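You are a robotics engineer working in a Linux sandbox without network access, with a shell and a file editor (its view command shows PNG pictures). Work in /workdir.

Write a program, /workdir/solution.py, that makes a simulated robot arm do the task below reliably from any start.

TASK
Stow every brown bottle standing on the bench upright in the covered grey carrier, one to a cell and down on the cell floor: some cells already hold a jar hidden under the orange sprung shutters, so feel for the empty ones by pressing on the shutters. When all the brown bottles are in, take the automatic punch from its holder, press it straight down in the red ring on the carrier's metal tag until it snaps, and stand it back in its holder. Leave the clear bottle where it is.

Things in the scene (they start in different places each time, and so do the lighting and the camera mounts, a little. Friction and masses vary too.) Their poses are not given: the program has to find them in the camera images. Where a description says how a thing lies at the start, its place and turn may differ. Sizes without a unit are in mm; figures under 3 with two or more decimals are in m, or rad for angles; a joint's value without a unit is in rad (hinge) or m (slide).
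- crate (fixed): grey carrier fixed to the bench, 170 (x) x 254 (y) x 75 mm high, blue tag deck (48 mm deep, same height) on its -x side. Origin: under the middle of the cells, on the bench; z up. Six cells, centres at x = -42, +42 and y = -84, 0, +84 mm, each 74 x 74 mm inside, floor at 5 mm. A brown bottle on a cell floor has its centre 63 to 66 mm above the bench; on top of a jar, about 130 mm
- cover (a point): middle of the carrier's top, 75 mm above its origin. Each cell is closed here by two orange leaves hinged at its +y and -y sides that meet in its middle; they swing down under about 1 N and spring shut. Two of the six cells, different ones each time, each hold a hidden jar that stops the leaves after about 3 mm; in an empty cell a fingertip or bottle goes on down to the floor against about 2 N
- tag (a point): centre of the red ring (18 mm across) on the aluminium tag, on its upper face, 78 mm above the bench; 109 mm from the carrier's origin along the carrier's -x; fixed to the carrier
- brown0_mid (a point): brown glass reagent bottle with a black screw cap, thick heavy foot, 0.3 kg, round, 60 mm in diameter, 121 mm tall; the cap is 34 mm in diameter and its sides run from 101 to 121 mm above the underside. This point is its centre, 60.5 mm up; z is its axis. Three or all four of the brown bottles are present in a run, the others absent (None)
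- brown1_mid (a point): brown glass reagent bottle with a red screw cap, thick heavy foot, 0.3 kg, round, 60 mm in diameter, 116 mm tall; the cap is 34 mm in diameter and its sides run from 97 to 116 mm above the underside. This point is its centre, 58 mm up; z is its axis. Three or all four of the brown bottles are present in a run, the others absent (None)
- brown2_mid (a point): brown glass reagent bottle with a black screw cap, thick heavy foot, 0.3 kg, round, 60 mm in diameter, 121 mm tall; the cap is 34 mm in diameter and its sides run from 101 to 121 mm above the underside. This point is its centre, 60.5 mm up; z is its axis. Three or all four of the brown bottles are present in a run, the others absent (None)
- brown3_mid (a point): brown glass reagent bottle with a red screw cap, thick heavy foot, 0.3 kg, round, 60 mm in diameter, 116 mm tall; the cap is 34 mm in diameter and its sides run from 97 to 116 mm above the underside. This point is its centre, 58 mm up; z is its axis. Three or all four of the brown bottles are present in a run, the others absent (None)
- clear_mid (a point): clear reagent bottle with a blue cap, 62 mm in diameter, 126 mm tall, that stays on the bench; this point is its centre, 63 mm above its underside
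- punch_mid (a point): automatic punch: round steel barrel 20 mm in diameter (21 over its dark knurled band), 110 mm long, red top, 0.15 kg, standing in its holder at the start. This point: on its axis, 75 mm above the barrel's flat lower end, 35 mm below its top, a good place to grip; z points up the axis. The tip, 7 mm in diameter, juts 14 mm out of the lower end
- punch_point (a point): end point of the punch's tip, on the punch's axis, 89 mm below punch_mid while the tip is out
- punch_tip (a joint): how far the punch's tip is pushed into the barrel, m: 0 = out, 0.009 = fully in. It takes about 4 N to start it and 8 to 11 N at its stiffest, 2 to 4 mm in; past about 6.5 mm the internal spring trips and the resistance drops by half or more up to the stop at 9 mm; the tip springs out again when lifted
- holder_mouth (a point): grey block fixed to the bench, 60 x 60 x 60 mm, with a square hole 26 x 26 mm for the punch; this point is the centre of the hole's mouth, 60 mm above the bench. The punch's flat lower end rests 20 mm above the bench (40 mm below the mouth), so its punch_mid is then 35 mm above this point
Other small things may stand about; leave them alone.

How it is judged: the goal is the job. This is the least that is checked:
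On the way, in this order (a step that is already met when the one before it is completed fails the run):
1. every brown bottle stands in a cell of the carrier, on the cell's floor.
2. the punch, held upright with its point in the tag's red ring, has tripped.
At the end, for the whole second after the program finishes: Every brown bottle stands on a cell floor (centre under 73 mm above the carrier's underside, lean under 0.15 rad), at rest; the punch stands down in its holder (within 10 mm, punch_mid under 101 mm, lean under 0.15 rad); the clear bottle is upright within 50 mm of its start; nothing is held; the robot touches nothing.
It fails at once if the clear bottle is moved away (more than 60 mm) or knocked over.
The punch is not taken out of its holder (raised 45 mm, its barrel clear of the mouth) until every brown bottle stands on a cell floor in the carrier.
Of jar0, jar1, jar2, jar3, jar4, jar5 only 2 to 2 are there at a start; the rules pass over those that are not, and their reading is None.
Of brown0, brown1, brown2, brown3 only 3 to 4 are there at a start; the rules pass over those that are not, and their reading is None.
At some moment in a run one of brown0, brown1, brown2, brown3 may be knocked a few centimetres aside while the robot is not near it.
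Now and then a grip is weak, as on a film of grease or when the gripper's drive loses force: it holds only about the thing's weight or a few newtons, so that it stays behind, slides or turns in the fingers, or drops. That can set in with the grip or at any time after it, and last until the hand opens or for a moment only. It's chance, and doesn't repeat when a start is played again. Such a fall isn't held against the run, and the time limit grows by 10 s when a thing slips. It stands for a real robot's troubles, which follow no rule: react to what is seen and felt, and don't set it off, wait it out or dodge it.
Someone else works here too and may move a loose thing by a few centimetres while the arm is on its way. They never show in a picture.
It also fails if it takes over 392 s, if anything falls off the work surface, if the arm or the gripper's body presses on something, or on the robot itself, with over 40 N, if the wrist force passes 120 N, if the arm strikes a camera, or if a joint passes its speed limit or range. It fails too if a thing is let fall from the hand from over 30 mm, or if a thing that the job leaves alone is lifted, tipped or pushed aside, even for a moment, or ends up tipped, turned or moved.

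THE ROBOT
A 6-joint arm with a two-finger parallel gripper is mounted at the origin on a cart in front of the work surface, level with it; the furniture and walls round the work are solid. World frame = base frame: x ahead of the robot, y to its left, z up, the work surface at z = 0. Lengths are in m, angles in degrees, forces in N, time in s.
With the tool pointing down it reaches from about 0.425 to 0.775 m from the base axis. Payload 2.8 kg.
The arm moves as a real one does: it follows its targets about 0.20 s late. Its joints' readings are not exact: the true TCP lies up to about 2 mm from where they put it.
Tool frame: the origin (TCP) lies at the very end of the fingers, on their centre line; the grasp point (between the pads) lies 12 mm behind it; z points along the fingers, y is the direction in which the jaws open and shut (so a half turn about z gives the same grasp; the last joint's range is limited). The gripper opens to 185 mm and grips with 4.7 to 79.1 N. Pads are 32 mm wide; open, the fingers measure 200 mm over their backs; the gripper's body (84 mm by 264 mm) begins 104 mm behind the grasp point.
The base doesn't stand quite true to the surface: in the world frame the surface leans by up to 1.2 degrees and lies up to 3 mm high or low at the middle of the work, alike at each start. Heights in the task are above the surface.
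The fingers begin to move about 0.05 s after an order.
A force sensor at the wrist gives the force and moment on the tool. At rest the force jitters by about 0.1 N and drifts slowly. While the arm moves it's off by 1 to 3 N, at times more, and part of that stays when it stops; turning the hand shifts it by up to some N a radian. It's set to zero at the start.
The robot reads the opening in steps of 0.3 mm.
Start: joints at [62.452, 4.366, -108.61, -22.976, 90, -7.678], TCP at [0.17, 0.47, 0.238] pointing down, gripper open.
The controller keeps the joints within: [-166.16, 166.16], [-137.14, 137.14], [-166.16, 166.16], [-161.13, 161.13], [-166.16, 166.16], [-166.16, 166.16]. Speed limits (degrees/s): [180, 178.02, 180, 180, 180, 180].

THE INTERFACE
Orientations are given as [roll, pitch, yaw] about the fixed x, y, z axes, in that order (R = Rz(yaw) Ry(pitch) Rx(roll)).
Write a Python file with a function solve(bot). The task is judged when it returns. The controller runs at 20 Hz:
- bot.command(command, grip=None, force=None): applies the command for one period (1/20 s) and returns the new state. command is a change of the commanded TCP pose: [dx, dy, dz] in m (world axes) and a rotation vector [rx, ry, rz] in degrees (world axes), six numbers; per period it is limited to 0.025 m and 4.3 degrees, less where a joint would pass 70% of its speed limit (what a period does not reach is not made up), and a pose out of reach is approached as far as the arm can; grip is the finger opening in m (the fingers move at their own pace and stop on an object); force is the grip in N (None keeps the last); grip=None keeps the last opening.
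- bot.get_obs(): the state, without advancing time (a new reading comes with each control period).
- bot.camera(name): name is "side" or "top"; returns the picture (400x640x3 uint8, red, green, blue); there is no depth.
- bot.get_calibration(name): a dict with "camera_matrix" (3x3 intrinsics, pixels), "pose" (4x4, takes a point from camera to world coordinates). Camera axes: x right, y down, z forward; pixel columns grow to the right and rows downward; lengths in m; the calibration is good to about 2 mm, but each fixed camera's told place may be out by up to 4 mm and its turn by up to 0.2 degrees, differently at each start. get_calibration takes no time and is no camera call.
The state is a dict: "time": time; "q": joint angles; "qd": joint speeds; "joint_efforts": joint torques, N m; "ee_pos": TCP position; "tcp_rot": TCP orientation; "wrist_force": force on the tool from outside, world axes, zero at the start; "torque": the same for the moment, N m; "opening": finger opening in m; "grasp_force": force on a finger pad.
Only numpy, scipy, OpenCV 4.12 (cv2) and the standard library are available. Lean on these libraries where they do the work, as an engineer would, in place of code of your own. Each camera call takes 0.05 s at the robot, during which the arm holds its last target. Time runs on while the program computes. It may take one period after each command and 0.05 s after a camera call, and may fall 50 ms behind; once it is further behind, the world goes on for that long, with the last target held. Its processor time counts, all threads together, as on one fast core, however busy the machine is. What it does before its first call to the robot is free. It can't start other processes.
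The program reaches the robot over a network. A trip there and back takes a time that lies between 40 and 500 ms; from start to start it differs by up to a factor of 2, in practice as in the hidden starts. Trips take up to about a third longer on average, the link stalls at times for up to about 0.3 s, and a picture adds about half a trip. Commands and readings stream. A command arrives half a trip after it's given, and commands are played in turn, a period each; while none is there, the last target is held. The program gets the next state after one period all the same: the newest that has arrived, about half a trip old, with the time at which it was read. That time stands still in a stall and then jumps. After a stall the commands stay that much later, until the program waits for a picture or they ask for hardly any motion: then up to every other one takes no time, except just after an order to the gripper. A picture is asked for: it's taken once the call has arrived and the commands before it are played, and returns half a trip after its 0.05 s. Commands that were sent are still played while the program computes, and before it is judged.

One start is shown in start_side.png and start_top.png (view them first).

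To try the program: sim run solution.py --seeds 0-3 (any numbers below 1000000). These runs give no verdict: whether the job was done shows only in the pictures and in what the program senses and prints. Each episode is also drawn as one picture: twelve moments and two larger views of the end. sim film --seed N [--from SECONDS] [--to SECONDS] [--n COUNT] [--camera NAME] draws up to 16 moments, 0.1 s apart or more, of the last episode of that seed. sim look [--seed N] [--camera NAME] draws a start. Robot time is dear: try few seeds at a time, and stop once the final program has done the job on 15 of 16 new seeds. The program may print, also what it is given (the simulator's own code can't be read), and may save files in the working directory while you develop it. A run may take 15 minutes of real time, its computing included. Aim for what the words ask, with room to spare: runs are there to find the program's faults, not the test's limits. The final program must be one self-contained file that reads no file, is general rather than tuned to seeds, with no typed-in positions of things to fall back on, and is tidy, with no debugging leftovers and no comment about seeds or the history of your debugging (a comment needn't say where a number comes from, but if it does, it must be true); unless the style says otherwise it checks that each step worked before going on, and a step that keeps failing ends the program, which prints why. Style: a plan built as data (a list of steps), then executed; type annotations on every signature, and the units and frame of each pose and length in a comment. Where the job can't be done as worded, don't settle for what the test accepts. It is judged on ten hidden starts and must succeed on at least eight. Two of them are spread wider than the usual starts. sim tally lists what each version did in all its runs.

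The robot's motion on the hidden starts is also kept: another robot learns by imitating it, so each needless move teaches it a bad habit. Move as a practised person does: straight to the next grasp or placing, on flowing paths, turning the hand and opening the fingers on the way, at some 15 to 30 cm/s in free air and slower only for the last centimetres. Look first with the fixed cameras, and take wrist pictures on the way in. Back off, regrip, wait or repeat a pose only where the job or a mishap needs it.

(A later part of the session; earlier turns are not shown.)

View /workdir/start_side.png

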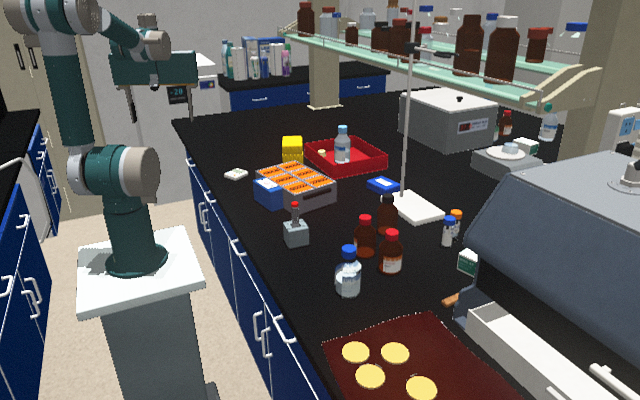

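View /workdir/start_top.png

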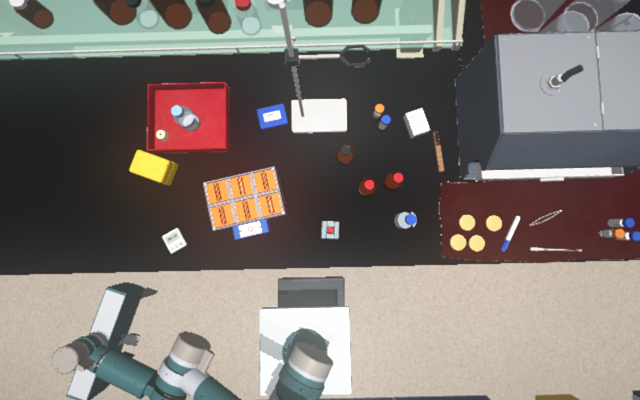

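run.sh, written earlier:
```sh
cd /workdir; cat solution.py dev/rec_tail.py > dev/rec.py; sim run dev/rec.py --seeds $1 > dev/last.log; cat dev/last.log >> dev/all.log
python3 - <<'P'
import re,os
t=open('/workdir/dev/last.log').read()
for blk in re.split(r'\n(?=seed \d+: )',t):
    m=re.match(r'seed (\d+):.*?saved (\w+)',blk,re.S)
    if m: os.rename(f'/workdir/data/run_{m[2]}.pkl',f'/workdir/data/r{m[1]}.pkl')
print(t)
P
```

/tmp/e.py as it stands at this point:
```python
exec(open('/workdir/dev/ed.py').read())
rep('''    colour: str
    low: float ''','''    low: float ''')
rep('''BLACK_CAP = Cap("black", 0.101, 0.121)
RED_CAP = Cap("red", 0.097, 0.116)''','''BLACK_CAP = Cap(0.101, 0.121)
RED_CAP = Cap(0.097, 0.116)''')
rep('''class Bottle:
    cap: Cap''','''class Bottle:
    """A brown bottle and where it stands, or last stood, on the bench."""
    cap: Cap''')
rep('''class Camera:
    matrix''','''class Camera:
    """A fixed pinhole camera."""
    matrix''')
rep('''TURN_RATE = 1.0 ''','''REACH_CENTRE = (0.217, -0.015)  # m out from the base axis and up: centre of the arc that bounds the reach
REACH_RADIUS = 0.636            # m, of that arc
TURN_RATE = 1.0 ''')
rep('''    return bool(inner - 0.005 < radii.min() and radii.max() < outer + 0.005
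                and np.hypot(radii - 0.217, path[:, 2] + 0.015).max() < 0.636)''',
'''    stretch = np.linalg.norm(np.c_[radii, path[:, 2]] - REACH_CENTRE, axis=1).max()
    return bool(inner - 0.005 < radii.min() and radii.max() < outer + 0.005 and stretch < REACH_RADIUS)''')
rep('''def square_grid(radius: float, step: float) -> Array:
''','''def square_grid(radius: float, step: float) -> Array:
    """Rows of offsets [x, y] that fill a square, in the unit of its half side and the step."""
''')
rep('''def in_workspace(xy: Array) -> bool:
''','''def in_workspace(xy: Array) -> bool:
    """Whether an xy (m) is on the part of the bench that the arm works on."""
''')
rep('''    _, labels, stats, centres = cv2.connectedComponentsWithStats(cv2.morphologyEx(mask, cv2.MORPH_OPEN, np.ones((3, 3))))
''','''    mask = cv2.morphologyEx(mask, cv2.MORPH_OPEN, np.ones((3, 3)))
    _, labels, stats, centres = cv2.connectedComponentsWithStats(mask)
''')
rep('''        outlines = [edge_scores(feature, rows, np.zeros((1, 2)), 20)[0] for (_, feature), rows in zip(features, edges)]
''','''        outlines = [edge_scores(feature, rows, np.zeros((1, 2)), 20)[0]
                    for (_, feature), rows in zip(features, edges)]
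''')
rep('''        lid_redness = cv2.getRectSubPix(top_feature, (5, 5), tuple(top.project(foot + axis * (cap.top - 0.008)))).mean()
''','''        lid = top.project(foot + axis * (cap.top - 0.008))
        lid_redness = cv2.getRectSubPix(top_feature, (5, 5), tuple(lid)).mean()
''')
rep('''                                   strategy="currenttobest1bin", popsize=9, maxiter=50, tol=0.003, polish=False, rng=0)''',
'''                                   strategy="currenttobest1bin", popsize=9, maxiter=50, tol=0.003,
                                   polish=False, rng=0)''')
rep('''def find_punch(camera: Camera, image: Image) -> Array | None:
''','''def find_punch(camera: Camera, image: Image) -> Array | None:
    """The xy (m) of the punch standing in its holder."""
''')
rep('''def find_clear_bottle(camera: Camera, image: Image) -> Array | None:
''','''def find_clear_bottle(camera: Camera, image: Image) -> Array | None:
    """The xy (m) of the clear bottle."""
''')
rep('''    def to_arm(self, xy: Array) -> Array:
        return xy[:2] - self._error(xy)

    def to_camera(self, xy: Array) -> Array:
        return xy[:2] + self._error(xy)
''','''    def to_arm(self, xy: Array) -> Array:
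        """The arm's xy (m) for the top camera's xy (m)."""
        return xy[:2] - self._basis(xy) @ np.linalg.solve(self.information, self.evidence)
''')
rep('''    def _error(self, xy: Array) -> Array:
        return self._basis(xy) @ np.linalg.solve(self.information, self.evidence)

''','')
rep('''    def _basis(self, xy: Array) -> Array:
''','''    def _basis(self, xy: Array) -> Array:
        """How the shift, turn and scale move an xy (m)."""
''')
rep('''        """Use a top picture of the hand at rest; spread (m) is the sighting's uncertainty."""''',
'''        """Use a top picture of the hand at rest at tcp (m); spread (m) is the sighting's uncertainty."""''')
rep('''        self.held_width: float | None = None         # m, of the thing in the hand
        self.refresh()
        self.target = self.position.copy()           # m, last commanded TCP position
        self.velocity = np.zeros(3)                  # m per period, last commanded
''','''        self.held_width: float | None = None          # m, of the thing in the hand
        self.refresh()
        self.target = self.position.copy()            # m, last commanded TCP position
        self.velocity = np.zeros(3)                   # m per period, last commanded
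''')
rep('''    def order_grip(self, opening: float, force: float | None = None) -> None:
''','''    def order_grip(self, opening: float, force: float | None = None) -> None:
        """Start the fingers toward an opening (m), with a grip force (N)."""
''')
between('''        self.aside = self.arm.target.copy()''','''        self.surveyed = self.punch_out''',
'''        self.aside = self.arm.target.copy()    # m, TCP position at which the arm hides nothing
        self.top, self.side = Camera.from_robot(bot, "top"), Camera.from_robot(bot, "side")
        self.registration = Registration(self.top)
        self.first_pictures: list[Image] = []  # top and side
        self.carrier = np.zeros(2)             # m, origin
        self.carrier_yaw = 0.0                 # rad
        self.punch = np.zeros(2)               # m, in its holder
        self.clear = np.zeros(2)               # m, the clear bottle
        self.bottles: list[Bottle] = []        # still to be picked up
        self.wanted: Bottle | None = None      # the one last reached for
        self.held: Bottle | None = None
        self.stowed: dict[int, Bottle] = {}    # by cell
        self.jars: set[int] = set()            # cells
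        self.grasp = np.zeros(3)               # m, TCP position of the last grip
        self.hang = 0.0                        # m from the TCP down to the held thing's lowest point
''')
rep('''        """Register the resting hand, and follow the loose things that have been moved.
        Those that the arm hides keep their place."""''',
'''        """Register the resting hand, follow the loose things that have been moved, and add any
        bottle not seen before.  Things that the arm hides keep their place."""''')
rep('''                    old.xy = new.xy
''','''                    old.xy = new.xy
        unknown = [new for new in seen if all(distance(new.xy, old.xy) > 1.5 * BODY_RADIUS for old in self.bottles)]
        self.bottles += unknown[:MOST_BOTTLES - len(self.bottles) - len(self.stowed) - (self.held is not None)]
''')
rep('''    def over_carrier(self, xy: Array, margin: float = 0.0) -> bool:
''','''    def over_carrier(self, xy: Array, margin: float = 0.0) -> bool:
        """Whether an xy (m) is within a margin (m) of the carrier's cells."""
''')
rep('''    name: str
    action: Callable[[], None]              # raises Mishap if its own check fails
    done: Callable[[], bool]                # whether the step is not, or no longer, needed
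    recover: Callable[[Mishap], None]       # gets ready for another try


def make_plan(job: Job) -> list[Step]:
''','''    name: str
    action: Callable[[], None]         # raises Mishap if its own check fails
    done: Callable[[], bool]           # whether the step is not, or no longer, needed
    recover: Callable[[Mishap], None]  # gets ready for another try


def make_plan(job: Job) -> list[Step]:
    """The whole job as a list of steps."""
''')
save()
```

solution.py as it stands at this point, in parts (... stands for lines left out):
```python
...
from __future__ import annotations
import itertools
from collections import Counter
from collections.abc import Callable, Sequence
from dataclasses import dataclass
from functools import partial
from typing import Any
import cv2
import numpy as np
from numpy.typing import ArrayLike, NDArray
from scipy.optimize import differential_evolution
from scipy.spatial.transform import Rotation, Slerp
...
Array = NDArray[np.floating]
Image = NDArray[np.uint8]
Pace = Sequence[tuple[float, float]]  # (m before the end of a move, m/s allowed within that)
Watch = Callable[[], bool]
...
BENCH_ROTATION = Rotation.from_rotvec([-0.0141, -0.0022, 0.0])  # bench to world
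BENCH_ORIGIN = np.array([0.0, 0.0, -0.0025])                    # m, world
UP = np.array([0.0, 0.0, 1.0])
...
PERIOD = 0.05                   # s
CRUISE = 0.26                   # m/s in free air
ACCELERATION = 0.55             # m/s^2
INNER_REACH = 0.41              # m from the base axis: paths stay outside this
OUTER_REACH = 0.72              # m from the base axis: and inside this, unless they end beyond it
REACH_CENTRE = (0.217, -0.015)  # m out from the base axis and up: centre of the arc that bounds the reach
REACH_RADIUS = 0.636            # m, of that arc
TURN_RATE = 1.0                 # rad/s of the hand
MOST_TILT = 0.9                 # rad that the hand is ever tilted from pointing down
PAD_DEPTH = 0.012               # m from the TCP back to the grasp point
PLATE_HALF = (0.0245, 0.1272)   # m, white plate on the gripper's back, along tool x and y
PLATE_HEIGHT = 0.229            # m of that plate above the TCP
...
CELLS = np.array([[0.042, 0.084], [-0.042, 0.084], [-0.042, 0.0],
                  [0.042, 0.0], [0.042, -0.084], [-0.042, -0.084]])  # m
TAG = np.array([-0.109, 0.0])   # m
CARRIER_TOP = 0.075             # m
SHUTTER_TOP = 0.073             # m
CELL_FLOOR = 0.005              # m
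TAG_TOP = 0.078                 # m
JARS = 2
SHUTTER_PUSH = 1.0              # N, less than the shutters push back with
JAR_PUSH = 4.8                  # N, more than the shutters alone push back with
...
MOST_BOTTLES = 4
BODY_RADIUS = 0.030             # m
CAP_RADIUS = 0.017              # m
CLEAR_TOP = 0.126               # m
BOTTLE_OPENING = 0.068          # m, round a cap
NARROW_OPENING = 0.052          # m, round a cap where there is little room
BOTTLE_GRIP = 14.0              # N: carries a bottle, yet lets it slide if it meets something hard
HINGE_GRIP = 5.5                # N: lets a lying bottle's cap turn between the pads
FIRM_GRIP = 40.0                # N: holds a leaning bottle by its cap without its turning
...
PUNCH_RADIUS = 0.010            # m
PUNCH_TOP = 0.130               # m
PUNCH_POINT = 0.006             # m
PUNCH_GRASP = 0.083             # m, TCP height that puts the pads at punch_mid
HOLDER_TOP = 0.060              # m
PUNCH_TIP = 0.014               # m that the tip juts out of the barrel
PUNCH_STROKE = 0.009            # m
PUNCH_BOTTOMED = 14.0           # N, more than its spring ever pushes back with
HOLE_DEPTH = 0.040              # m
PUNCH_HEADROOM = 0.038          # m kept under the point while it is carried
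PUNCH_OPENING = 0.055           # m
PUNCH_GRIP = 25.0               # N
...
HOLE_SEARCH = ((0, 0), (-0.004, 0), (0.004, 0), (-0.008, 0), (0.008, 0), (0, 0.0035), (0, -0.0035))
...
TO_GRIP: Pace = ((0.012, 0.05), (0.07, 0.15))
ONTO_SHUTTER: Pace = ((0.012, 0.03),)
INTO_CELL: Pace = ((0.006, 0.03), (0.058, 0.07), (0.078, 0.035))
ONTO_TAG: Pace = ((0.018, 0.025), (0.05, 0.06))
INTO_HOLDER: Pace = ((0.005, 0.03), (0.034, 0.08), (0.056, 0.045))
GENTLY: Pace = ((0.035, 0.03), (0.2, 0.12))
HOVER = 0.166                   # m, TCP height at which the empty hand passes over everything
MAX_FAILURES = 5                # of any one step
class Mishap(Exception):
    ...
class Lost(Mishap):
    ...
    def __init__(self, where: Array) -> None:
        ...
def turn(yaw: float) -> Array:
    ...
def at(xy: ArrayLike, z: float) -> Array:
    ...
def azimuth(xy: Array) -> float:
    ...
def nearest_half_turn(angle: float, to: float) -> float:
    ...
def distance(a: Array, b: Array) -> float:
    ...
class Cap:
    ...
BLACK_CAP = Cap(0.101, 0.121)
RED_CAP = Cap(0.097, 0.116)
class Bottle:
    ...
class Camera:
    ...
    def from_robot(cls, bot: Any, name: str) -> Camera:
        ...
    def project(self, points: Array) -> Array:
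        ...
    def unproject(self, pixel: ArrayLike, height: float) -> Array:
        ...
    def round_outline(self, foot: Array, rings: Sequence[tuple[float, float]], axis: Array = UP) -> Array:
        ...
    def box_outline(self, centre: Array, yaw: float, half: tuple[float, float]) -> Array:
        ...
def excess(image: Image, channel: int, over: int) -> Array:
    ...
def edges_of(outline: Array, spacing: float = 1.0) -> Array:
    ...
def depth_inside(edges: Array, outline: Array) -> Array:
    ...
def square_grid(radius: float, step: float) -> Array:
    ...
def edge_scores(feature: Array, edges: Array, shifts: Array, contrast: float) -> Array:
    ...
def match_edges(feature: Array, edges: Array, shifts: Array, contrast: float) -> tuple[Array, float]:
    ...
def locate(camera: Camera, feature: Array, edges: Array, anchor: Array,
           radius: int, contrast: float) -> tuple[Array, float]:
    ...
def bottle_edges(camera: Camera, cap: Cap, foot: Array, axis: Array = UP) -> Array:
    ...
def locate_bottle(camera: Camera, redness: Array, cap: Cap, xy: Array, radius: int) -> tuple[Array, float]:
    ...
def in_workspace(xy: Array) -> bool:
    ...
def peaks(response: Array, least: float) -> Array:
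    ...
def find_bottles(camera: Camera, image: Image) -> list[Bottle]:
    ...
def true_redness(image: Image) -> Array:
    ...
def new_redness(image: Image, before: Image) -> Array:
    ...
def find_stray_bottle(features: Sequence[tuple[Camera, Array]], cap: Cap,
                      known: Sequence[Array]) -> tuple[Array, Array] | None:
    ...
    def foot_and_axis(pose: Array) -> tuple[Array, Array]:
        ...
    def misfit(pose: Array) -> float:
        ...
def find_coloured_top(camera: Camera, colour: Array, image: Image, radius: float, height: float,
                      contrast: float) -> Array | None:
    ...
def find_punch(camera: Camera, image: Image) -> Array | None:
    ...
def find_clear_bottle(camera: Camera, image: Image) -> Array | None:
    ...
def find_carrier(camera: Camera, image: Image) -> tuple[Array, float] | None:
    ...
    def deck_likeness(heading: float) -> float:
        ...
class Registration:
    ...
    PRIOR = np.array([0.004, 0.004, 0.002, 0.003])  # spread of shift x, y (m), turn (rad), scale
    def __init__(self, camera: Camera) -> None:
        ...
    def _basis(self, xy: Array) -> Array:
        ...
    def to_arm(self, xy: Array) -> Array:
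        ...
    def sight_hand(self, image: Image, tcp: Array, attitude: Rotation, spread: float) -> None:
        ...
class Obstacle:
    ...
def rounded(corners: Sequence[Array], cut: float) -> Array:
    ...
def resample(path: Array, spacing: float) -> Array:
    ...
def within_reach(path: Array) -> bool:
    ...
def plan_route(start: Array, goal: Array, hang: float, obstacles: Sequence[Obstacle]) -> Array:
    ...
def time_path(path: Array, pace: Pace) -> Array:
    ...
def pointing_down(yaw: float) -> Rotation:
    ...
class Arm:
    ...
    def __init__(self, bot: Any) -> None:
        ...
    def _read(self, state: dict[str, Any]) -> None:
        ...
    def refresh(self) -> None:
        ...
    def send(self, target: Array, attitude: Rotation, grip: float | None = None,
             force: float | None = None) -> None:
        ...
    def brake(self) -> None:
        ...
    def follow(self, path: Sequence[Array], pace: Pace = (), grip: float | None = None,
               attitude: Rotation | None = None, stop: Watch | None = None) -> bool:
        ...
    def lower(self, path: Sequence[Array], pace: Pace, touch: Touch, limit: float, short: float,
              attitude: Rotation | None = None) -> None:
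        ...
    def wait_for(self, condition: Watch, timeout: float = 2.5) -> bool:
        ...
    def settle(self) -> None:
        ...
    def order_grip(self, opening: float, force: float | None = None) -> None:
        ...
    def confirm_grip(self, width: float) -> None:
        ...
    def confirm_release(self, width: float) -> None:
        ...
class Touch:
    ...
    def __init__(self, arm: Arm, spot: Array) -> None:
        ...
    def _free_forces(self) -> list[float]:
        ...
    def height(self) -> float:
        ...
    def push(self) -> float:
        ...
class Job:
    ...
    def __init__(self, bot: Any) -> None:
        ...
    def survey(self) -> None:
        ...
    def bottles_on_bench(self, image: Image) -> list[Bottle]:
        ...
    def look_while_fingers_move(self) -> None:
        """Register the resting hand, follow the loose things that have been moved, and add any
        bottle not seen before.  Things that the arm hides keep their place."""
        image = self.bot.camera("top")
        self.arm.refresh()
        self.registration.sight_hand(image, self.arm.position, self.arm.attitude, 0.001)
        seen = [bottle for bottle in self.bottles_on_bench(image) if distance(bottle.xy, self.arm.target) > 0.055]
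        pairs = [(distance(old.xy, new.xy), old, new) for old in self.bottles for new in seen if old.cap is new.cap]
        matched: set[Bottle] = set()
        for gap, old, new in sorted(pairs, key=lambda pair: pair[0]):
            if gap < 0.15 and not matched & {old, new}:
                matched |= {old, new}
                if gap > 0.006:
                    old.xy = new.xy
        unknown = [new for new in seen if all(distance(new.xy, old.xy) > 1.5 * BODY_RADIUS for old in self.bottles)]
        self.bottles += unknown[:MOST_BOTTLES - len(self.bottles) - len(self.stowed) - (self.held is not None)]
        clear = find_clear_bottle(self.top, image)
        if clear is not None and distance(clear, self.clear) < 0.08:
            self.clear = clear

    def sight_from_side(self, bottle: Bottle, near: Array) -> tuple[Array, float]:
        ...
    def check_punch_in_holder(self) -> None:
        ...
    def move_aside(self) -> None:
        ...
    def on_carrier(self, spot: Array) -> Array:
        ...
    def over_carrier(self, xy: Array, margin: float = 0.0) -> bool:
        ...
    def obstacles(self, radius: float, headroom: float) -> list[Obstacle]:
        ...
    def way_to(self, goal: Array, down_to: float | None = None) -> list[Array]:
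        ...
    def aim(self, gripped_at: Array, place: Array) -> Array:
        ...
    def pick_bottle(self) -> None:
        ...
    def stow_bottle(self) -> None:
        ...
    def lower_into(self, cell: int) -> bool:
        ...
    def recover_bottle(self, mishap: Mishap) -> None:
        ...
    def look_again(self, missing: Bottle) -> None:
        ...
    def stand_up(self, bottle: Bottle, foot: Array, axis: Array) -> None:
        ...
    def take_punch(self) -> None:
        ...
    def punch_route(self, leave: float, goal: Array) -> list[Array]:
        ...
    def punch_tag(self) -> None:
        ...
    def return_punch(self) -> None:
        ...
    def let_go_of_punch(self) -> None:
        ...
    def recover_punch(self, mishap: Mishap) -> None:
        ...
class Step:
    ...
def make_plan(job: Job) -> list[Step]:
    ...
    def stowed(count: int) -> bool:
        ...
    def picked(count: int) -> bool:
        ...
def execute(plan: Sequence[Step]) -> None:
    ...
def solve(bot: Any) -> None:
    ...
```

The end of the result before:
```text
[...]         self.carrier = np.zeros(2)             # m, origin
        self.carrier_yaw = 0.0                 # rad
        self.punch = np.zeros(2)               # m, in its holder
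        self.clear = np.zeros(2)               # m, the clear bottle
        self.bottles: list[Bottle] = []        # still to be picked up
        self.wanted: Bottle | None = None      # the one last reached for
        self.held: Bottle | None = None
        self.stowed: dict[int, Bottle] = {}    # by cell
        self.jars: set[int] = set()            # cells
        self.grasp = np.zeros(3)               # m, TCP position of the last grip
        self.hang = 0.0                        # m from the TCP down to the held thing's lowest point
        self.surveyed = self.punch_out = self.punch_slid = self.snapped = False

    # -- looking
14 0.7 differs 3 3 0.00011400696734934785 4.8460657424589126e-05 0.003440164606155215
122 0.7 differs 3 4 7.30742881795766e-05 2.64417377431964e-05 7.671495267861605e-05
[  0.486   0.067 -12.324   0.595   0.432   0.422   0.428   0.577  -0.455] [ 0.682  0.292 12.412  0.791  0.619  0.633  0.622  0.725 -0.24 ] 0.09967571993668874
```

```bash
cd /workdir && cat > /tmp/e.py <<'E'
exec(open('/workdir/dev/ed.py').read())
rep('''        unknown = [new for new in seen if all(distance(new.xy, old.xy) > 1.5 * BODY_RADIUS for old in self.bottles)]
        self.bottles += unknown[:MOST_BOTTLES - len(self.bottles) - len(self.stowed) - (self.held is not None)]
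''','''        if self.held is None:
            unknown = [new for new in seen if all(distance(new.xy, old.xy) > BODY_RADIUS for old in self.bottles)]
            self.bottles += unknown[:MOST_BOTTLES - len(self.bottles) - len(self.stowed)]
''')
rep('''        """Register the resting hand, follow the loose things that have been moved, and add any
        bottle not seen before.  Things that the arm hides keep their place."""''',
'''        """Register the resting hand, follow the loose things that have been moved and, if the hand
        is empty, add any bottle not seen before.  Things that the arm hides keep their place."""''')
save()
E
python3 /tmp/e.py; sim run solution.py --seeds 200-203
```

```text
seed 200: ran (50.63 s, 0.6 s of it while the program computed)
  peaks (forces smoothed over 0.04 s; joint_speed as a share of its limit): {'wrist_N': 23.63, 'joint_speed': 0.26}
  printed:
    The bottles are stowed, the tag is punched and the punch is back in its holder.
seed 201: ran (50.86 s, 0.64 s of it while the program computed)
  peaks (forces smoothed over 0.04 s; joint_speed as a share of its limit): {'wrist_N': 22.36, 'joint_speed': 0.3}; upsets: ['brown1 knocked at 11.5 s']
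  printed:
    The bottles are stowed, the tag is punched and the punch is back in its holder.
seed 202: ran (54.55 s, 0.81 s of it while the program computed)
  peaks (forces smoothed over 0.04 s; joint_speed as a share of its limit): {'wrist_N': 21.65, 'joint_speed': 0.25}; upsets: ['brown0 knocked at 36.0 s']
  printed:
    The bottles are stowed, the tag is punched and the punch is back in its holder.
seed 203: ran (48.68 s, 0.6 s of it while the program computed)
  peaks (forces smoothed over 0.04 s; joint_speed as a share of its limit): {'wrist_N': 23.31, 'joint_speed': 0.34}; upsets: ['brown2 knocked at 15.7 s', 'brown0 was moved 23 mm at 26.2 s']
  printed:
    The bottles are stowed, the tag is punched and the punch is back in its holder.
seed 200 drawn, picture: /workdir/pics/film_103_200.png
seed 201 drawn, picture: /workdir/pics/film_103_201.png
seed 202 drawn, picture: /workdir/pics/film_103_202.png
seed 203 drawn, picture: /workdir/pics/film_103_203.png
4 run
```

View /workdir/pics/film_103_200.png

View /workdir/pics/film_103_201.png

View /workdir/pics/film_103_202.png

View /workdir/pics/film_103_203.png

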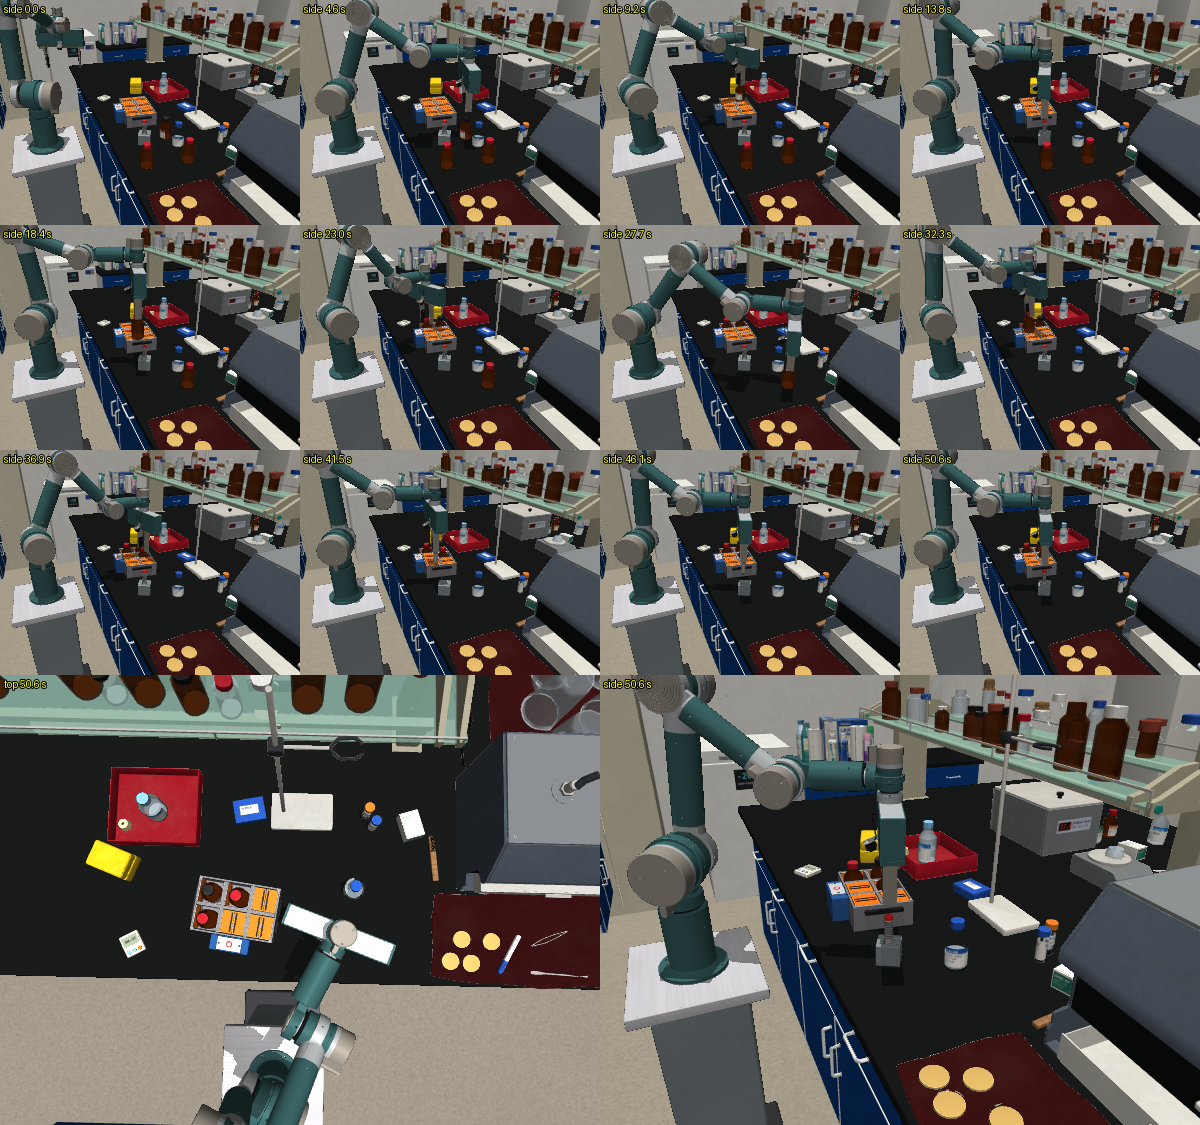

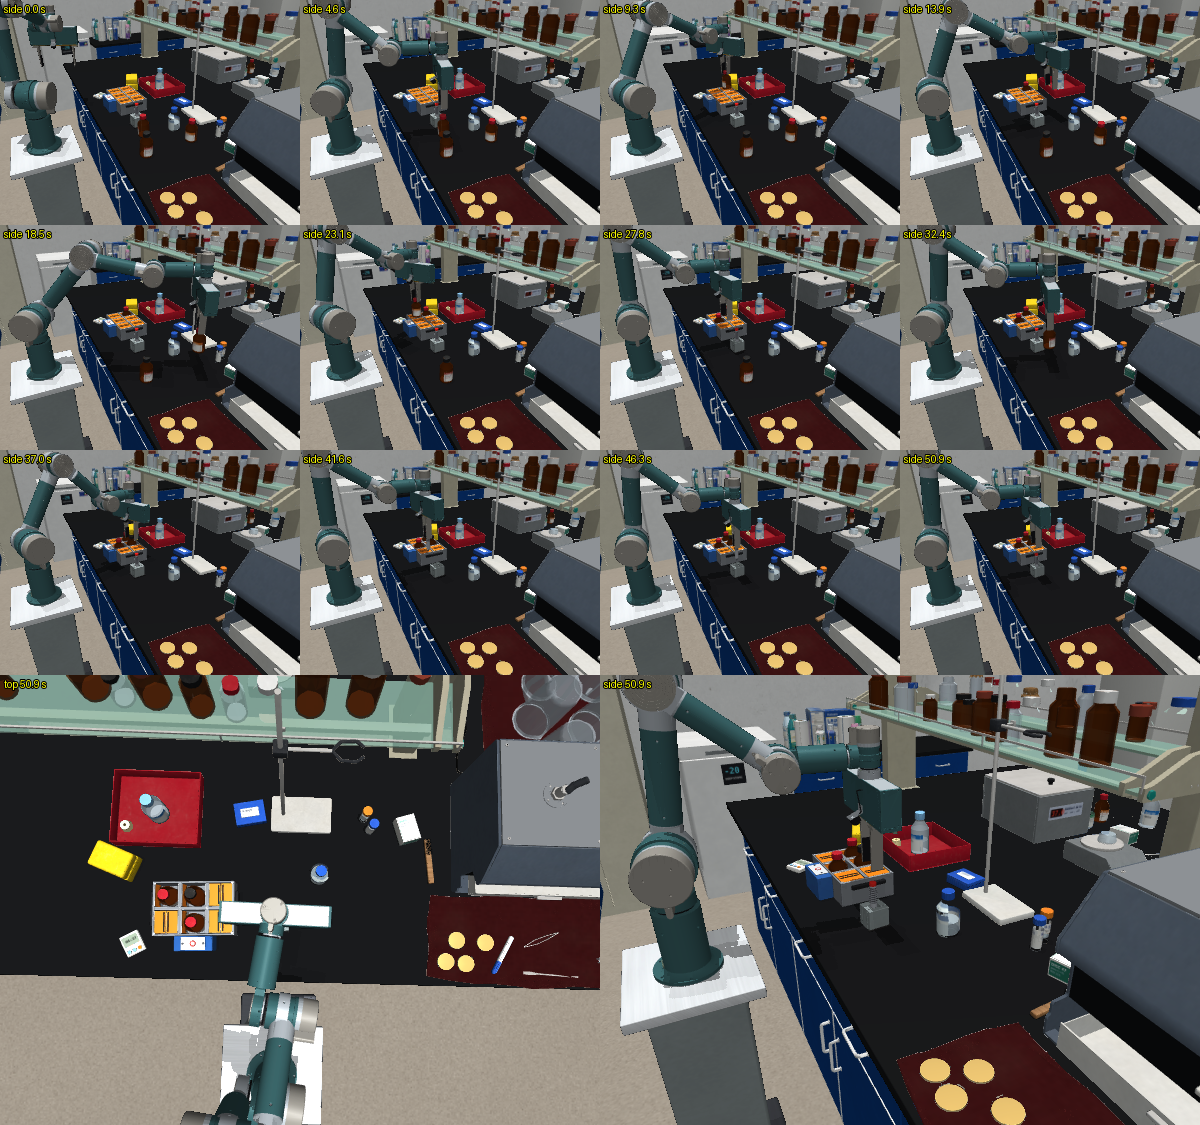

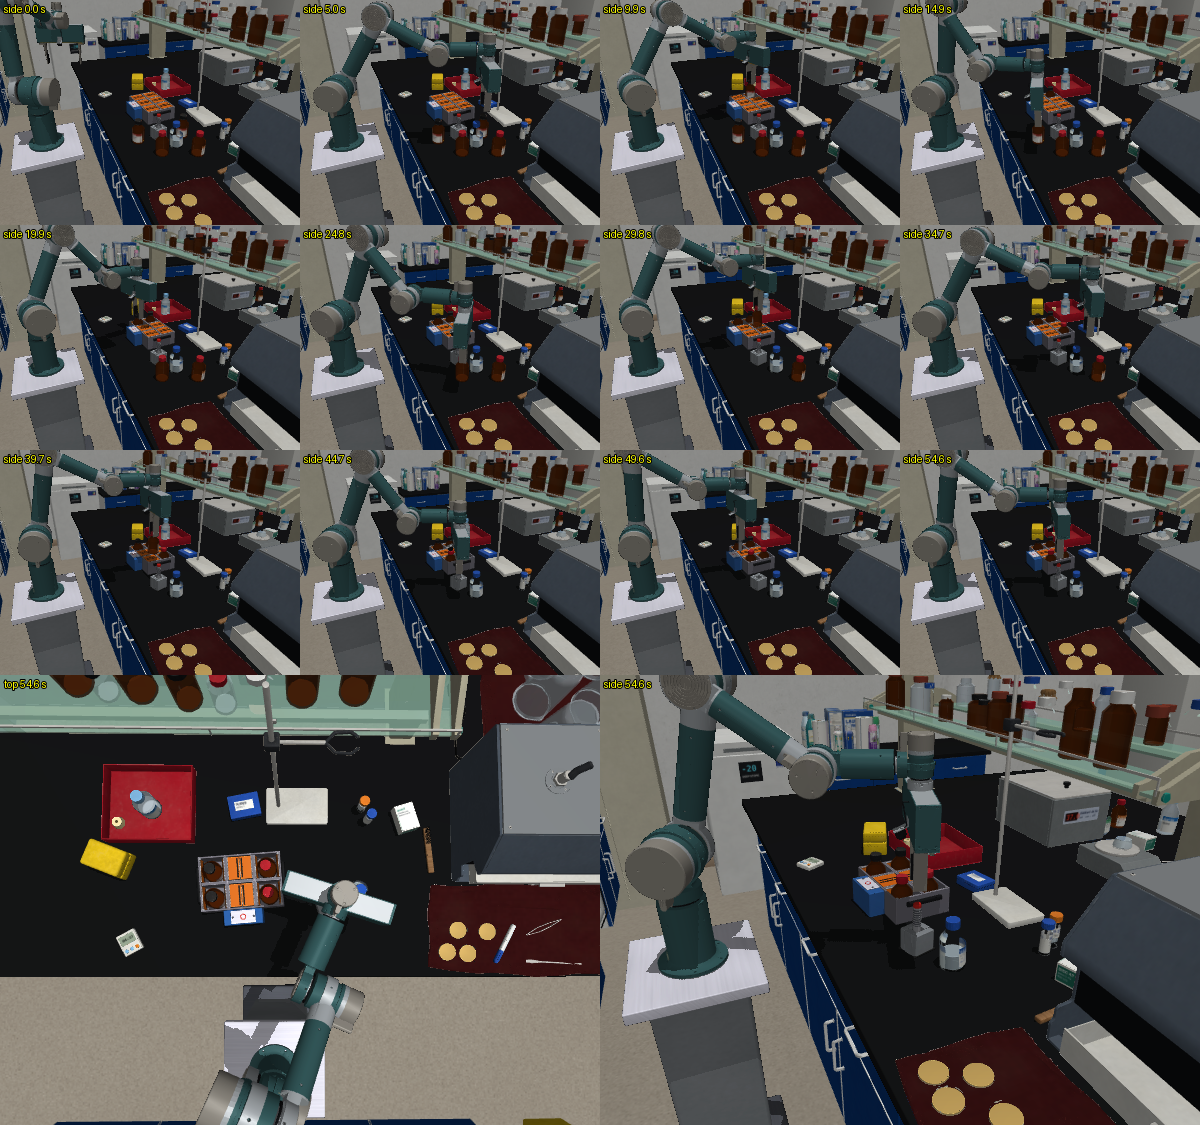

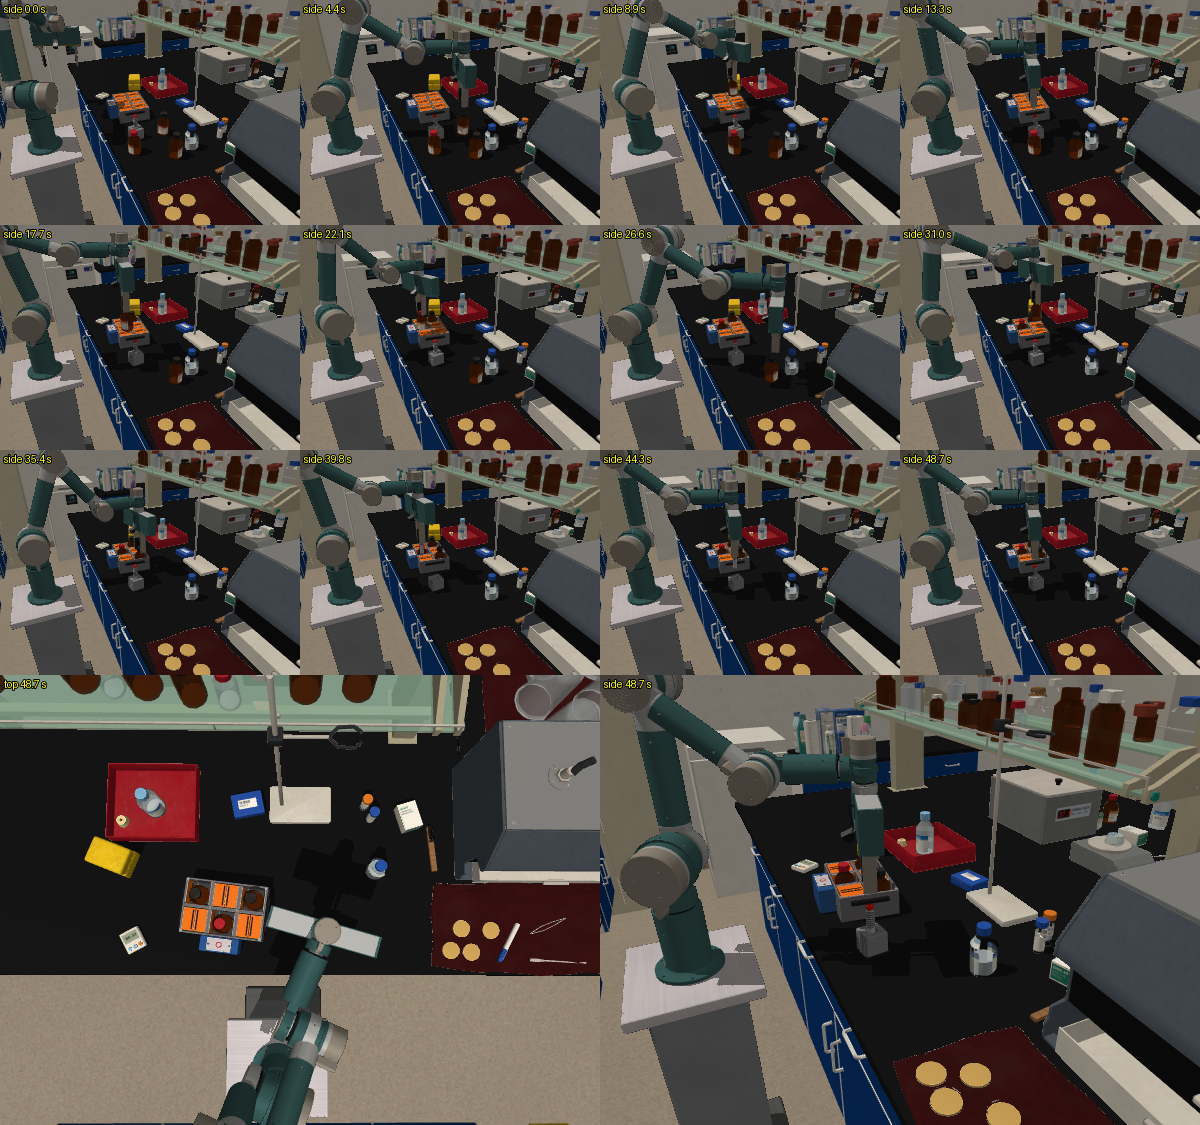

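```bash
cd /workdir && sim film --seed 202 --from 48.6 --to 50.4 --n 4 --camera side; sim film --help | head -20
```

```bash
cd /workdir && sim run solution.py --seeds 204-207
```

```text
picture: /workdir/pics/part_6_202.png
usage: sim film [-h] [--seed SEED] [--from START] [--to STOP] [--n N]
                [--camera CAMERA]

options:
  -h, --help       show this help message and exit
  --seed SEED
  --from START
  --to STOP
  --n N
  --camera CAMERA
```

```text
seed 204: ran (47.69 s, 0.61 s of it while the program computed)
  peaks (forces smoothed over 0.04 s; joint_speed as a share of its limit): {'wrist_N': 30.64, 'joint_speed': 0.23}; upsets: ['brown0 knocked at 25.5 s']
  printed:
    The bottles are stowed, the tag is punched and the punch is back in its holder.
seed 205: ran (49.61 s, 0.59 s of it while the program computed)
  peaks (forces smoothed over 0.04 s; joint_speed as a share of its limit): {'wrist_N': 19.9, 'joint_speed': 0.33}; upsets: ['brown0 was moved 21 mm at 3.5 s', 'brown0 knocked at 14.4 s']
  printed:
    The bottles are stowed, the tag is punched and the punch is back in its holder.
seed 206: ran (52.71 s, 0.61 s of it while the program computed)
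  peaks (forces smoothed over 0.04 s; joint_speed as a share of its limit): {'wrist_N': 19.03, 'joint_speed': 0.31}; upsets: ['brown0 was moved 22 mm at 27.1 s']
  printed:
    Could not stow bottle 3: it slipped out of the fingers near [ 0.554 -0.402  0.123].
    The bottles are stowed, the tag is punched and the punch is back in its holder.
seed 207: ran (63.35 s, 0.93 s of it while the program computed)
  peaks (forces smoothed over 0.04 s; joint_speed as a share of its limit): {'wrist_N': 46.88, 'joint_speed': 0.23}; upsets: ['brown0 was moved 16 mm at 15.0 s', 'brown2 knocked at 50.9 s']
  printed:
    Could not stow bottle 4: every free cell felt full.
    Could not stow bottle 4: it slipped out of the fingers near [ 0.667 -0.266  0.126].
    The bottles are stowed, the tag is punched and the punch is back in its holder.
seed 204 drawn, picture: /workdir/pics/film_107_204.png
seed 205 drawn, picture: /workdir/pics/film_107_205.png
seed 206 drawn, picture: /workdir/pics/film_107_206.png
seed 207 drawn, picture: /workdir/pics/film_107_207.png
4 run
```

View /workdir/pics/film_107_207.png

View /workdir/pics/part_6_202.png

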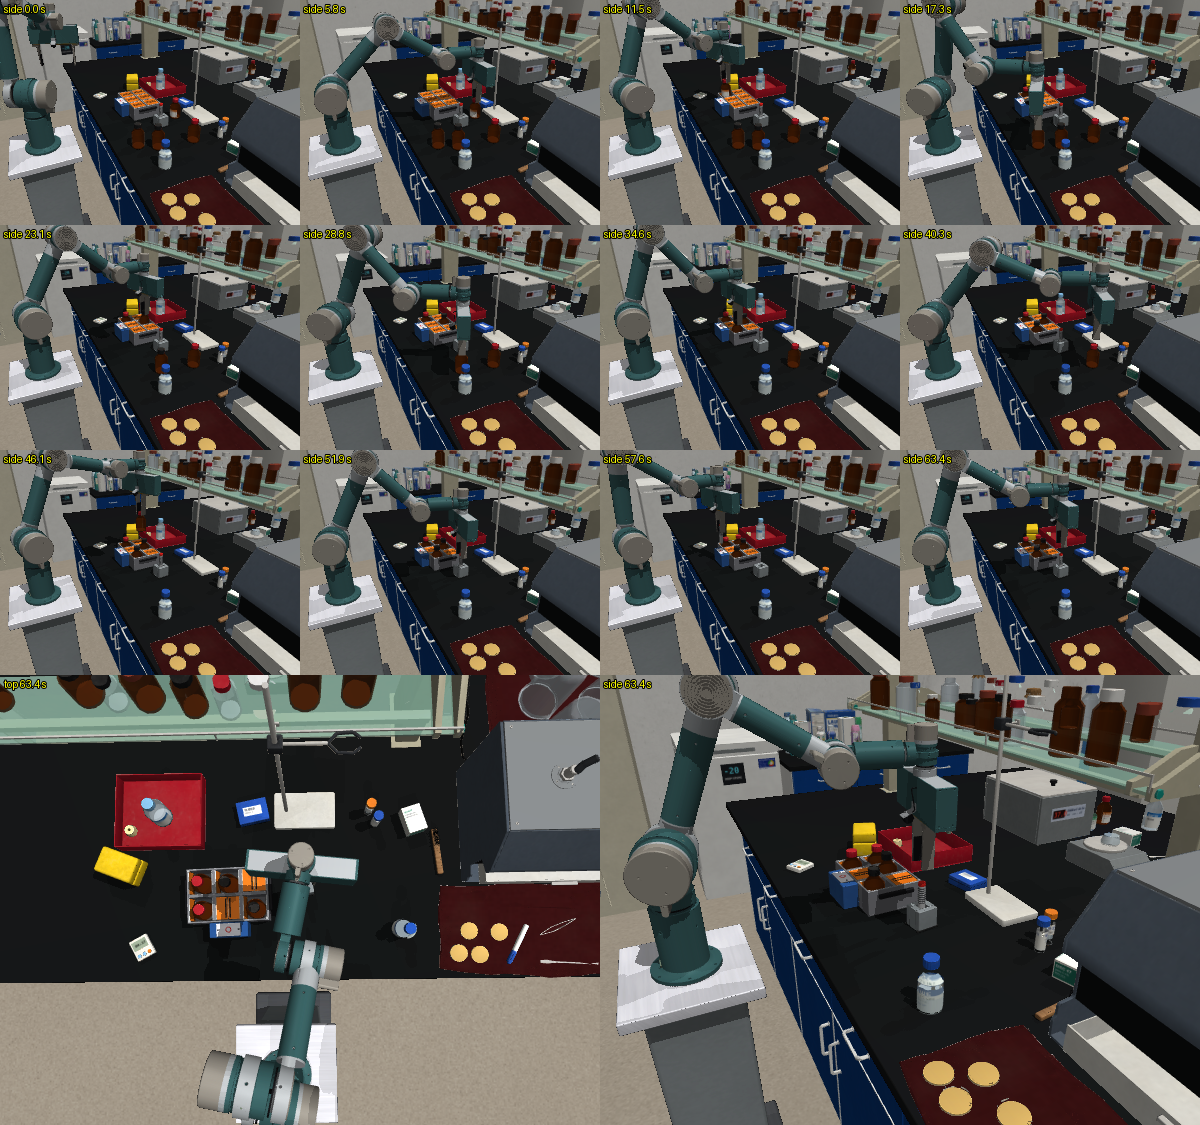

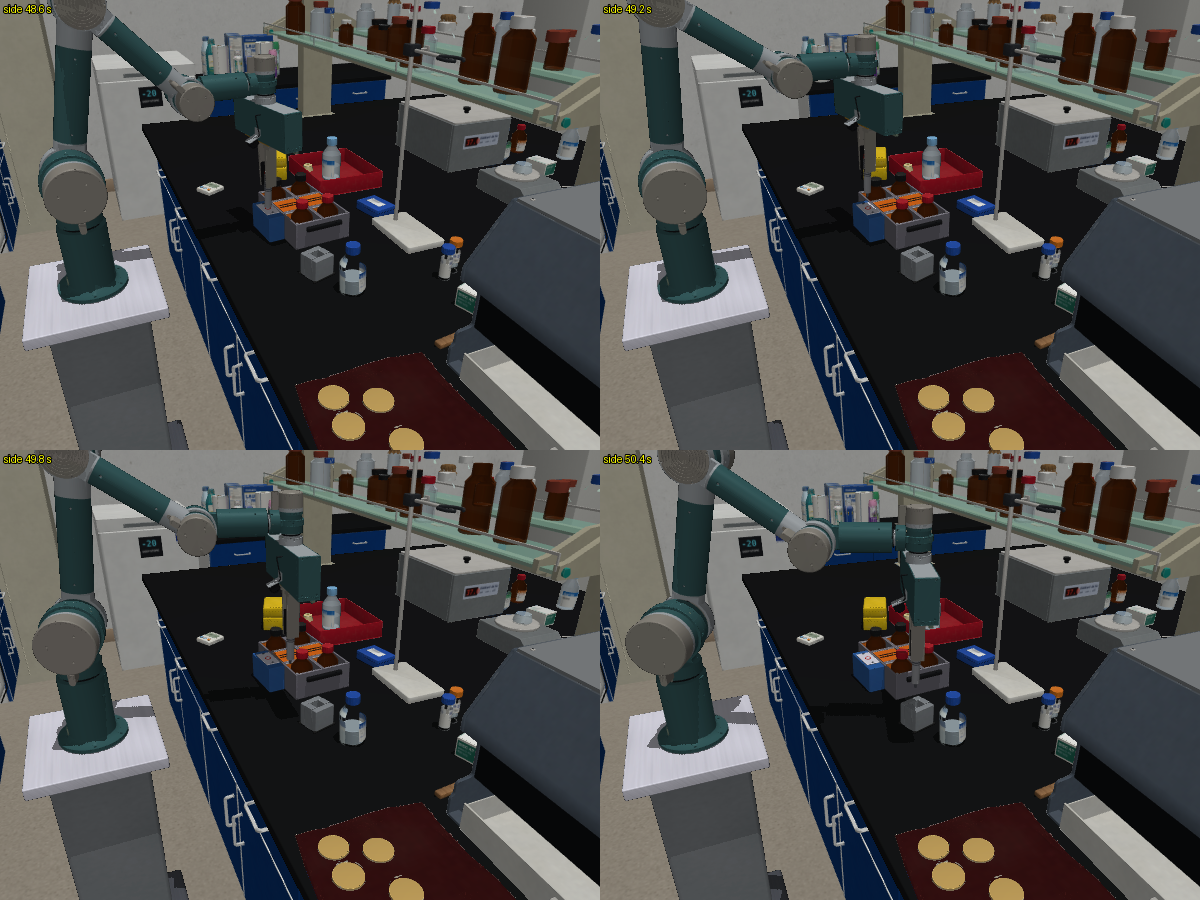

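```bash
cd /workdir && bash dev/run.sh 207; cat dev/tr.py; python3 dev/tr.py 207 6 13 2
```

```text
seed 207: ran (162.81 s, 0.78 s of it while the program computed)
  peaks (forces smoothed over 0.04 s; joint_speed as a share of its limit): {'wrist_N': 54.41, 'joint_speed': 0.23}; upsets: ['brown0 was moved 16 mm at 15.0 s', 'brown2 knocked at 49.2 s']
  printed:
    Could not stow bottle 4: every free cell felt full.
    Could not put the punch back: the punch does not go into its holder.
    Could not put the punch back: the punch does not go into its holder.
    Could not put the punch back: the punch does not go into its holder.
    Could not put the punch back: the punch does not go into its holder.
    Could not put the punch back: the punch does not go into its holder.
    Stopping, as that step has failed 5 times.
    saved ab9c64
seed 207 drawn, picture: /workdir/pics/film_108_207.png
1 run

import pickle,sys; sys.path.insert(0,'/workdir')
from solution import *
np.set_printoptions(precision=1,suppress=True,linewidth=200,floatmode='fixed')
d=pickle.load(open(f'/workdir/data/r{sys.argv[1]}.pkl','rb'));a,b=map(float,sys.argv[2:4]);k=int(sys.argv[4]) if len(sys.argv)>4 else 1
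for s,g,o in [x for x in d['log'] if a<=x[2]['time']<=b][::k]:
    B=lambda p:BENCH_ROTATION.inv().apply(p-BENCH_ORIGIN)*1000
    print('%.2f'%o['time'],B(d['o0']['ee_pos']+s),B(o['ee_pos']),o['wrist_force'],'%.1f %.1f'%(o['opening']*1000,o['grasp_force']),g if g is not None else '')
6.00 [714.4 -12.0  97.7] [714.9 -11.8  96.5] [-2.6 -0.9  2.5] 32.4 14.1 
6.08 [714.4 -12.0 105.7] [714.9 -11.8  96.5] [-2.9 -0.9  3.2] 32.4 14.1 
6.20 [714.3 -11.9 119.1] [715.0 -11.8  96.5] [-2.9 -1.2  4.0] 32.4 14.1 
6.32 [713.9 -10.9 137.8] [714.9 -11.8  96.5] [-2.8 -1.2  5.1] 32.4 14.1 
6.39 [712.4  -7.4 161.4] [713.6 -11.7  96.6] [ 0.6 -1.6  1.7] 32.4 14.1 
6.51 [709.4  -0.3 183.0] [710.2 -11.4 101.0] [-2.1 -0.4 -5.5] 32.4 14.0 
6.61 [705.2   9.5 198.9] [711.6 -11.7 115.7] [-0.7 -0.6 -4.0] 32.4 14.1 
6.72 [699.9  21.8 209.8] [711.7 -11.9 136.3] [-0.7 -1.6 -3.9] 32.4 14.1 
6.81 [693.4  37.1 216.3] [710.8  -9.5 156.0] [-0.8 -1.3 -2.6] 32.4 14.1 
6.90 [685.2  56.1 218.2] [709.0  -3.8 175.1] [-1.7 -1.0 -1.4] 32.4 14.1 
6.99 [675.3  79.2 217.8] [705.8   4.5 190.7] [-1.5 -1.0 -2.3] 32.4 14.1 
7.10 [665.2 102.8 217.4] [700.6  17.8 204.1] [-2.1 -0.9 -3.4] 32.4 14.0 
7.21 [655.1 126.4 217.0] [696.1  35.7 216.0] [-0.3 -1.1 -1.1] 32.4 14.1 
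7.31 [645.0 149.9 216.6] [686.1  56.3 218.0] [-0.9 -0.6 -2.2] 32.4 14.0 
7.40 [634.9 173.5 216.2] [675.8  77.1 216.7] [-0.1 -0.7 -3.8] 32.4 14.0 
7.50 [624.8 197.1 215.6] [665.9 100.3 216.7] [-1.5 -1.4 -3.9] 32.4 14.0 
7.61 [615.2 219.5 212.9] [655.1 125.6 216.6] [-1.2 -0.7 -2.8] 32.4 14.1 
7.70 [607.9 236.7 207.4] [645.8 147.2 216.3] [-1.5 -0.6 -3.2] 32.4 14.1 
7.78 [603.1 247.7 199.7] [637.4 166.7 216.0] [-1.4 -0.0 -3.6] 32.4 14.1 
7.92 [600.8 253.2 190.0] [624.3 197.6 214.8] [-1.2 -0.8 -2.5] 32.4 14.1 
8.01 [600.3 254.3 179.7] [616.1 216.9 212.2] [-1.7 -0.5 -2.5] 32.4 14.0 
8.08 [600.3 254.3 174.3] [610.5 230.0 209.5] [-1.6  0.0 -2.5] 32.4 14.0 
8.21 [600.3 254.3 171.4] [605.1 245.1 203.2] [-0.8 -0.1 -1.9] 32.4 14.1 
8.32 [600.3 254.3 168.4] [602.1 251.2 191.7] [-1.4  0.0 -3.3] 32.4 14.0 
8.42 [600.3 254.3 165.5] [600.5 252.9 181.5] [-1.0 -0.3 -4.3] 32.4 14.0 
8.52 [600.3 254.3 163.5] [600.4 253.5 175.7] [-1.1 -0.8 -3.5] 32.4 14.0 
8.58 [600.3 254.3 163.5] [600.7 253.8 173.6] [-1.1 -0.4 -3.3] 32.4 14.1 
8.72 [600.3 254.3 163.5] [601.0 254.2 169.7] [-0.8 -1.0 -1.8] 32.4 14.1 
8.81 [600.3 254.3 163.5] [601.2 254.6 167.7] [-1.1 -0.2  0.5] 32.4 14.1 
8.92 [600.3 254.3 163.5] [601.1 254.8 166.1] [-1.3  0.8  1.5] 32.4 14.1 
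8.99 [600.3 254.3 166.1] [601.0 255.0 165.6] [-1.2  0.9  1.4] 32.4 14.1 
9.12 [600.3 254.3 174.0] [600.8 255.1 165.0] [-1.3  1.2  1.5] 32.4 14.1 
9.22 [600.0 254.3 183.8] [600.7 255.0 164.8] [-1.3  1.3  1.1] 32.4 14.1 
9.32 [594.8 254.1 189.0] [600.7 255.1 164.8] [-1.2  1.3  1.4] 32.4 14.1 
9.38 [584.0 253.7 191.2] [599.4 254.7 164.0] [-1.2  1.6 -0.3] 32.4 14.1 
9.50 [567.7 253.1 191.1] [597.6 253.9 168.6] [-1.6 -0.9 -4.3] 32.4 14.0 
9.62 [547.6 252.4 190.9] [597.9 254.0 180.7] [ 0.2 -0.9 -2.2] 32.4 14.1 
9.71 [531.7 251.8 190.5] [595.4 254.6 189.9] [ 1.1 -0.6 -2.2] 32.4 14.0 
9.81 [521.1 251.4 188.4] [583.7 254.0 192.5] [-0.2 -0.8 -3.0] 32.4 14.0 
9.91 [516.4 251.2 183.3] [567.5 253.4 192.5] [-0.1 -0.1 -3.1] 32.4 14.1 
10.00 [516.3 251.2 176.1] [551.7 252.9 192.6] [-1.1 -1.5 -3.8] 32.4 14.0 
10.10 [516.3 251.2 172.7] [536.6 252.5 192.4] [-1.4 -0.6 -2.0] 32.4 14.0 
10.22 [516.3 251.2 169.8] [524.8 252.1 189.8] [-2.3 -0.6 -2.7] 32.4 14.0 
10.31 [516.3 251.2 166.9] [520.2 251.9 185.2] [-1.3 -0.7 -3.5] 32.4 14.0 
10.41 [516.3 251.2 164.2] [518.2 251.7 181.1] [-1.2 -1.1 -2.8] 32.4 14.0 
10.51 [516.3 251.2 163.5] [517.6 251.7 177.0] [-1.1 -1.1 -2.7] 32.4 14.0 
10.61 [516.3 251.2 163.5] [517.2 251.6 172.5] [-1.0 -1.1 -2.9] 32.4 14.0 
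10.70 [516.3 251.2 163.5] [517.0 251.6 169.1] [-1.3 -0.4 -0.7] 32.4 14.0 
10.80 [516.3 251.2 163.5] [517.2 251.7 166.9] [-1.3  0.4  0.3] 32.4 14.1 
10.91 [516.3 251.2 162.7] [517.1 251.9 165.8] [-1.3  1.1  1.5] 32.4 14.1 
11.00 [516.3 251.2 159.5] [516.9 252.0 165.2] [-1.2  1.1  1.2] 32.4 14.1 
11.10 [516.3 251.2 155.7] [516.7 252.1 164.8] [-1.0  1.2  0.9] 32.4 14.1 
11.18 [516.3 251.2 149.2] [516.6 252.0 164.6] [-1.1  1.0  1.1] 32.4 14.1 
11.31 [516.3 251.2 142.4] [516.7 252.1 163.4] [-1.2  1.7  1.5] 32.4 14.1 
11.41 [516.3 251.2 135.5] [516.5 252.2 160.4] [-0.7  1.8  0.6] 32.4 14.1 
11.51 [516.3 251.2 128.7] [516.4 252.2 156.0] [-0.8  0.7  0.1] 32.4 14.1 
11.60 [516.3 251.2 121.9] [516.1 252.1 150.5] [-0.9  0.1 -0.4] 32.4 14.1 
11.71 [516.3 251.2 115.1] [515.8 252.1 143.1] [-0.9 -0.0 -2.0] 32.4 14.0 
11.81 [516.3 251.2 108.3] [515.9 252.2 136.5] [-0.7  0.2 -1.7] 32.4 14.0 
11.92 [516.3 251.2 103.3] [516.0 252.4 129.5] [-0.8  0.5 -2.4] 32.4 14.0 
12.01 [516.3 251.2 100.4] [516.0 252.5 123.4] [-1.1  0.7 -2.1] 32.4 14.0 
12.09 [516.3 251.2  98.5] [516.1 252.6 117.8] [-0.6  0.5 -2.2] 32.4 14.0 
12.20 [516.3 251.2  98.5] [515.9 252.7 110.7] [-0.9  0.4 -2.5] 32.4 14.0 
12.31 [516.3 251.2  98.5] [515.8 252.6 105.2] [-0.7  1.1 -2.1] 32.4 14.0 
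12.40 [516.3 251.2  98.5] [516.1 252.4 102.3] [-1.2  1.7 -2.1] 32.4 14.0 
12.95 [516.3 251.2  99.3] [516.8 251.3  99.3] [-1.0 -0.6 -0.1] 66.5 0.0 0.068
```

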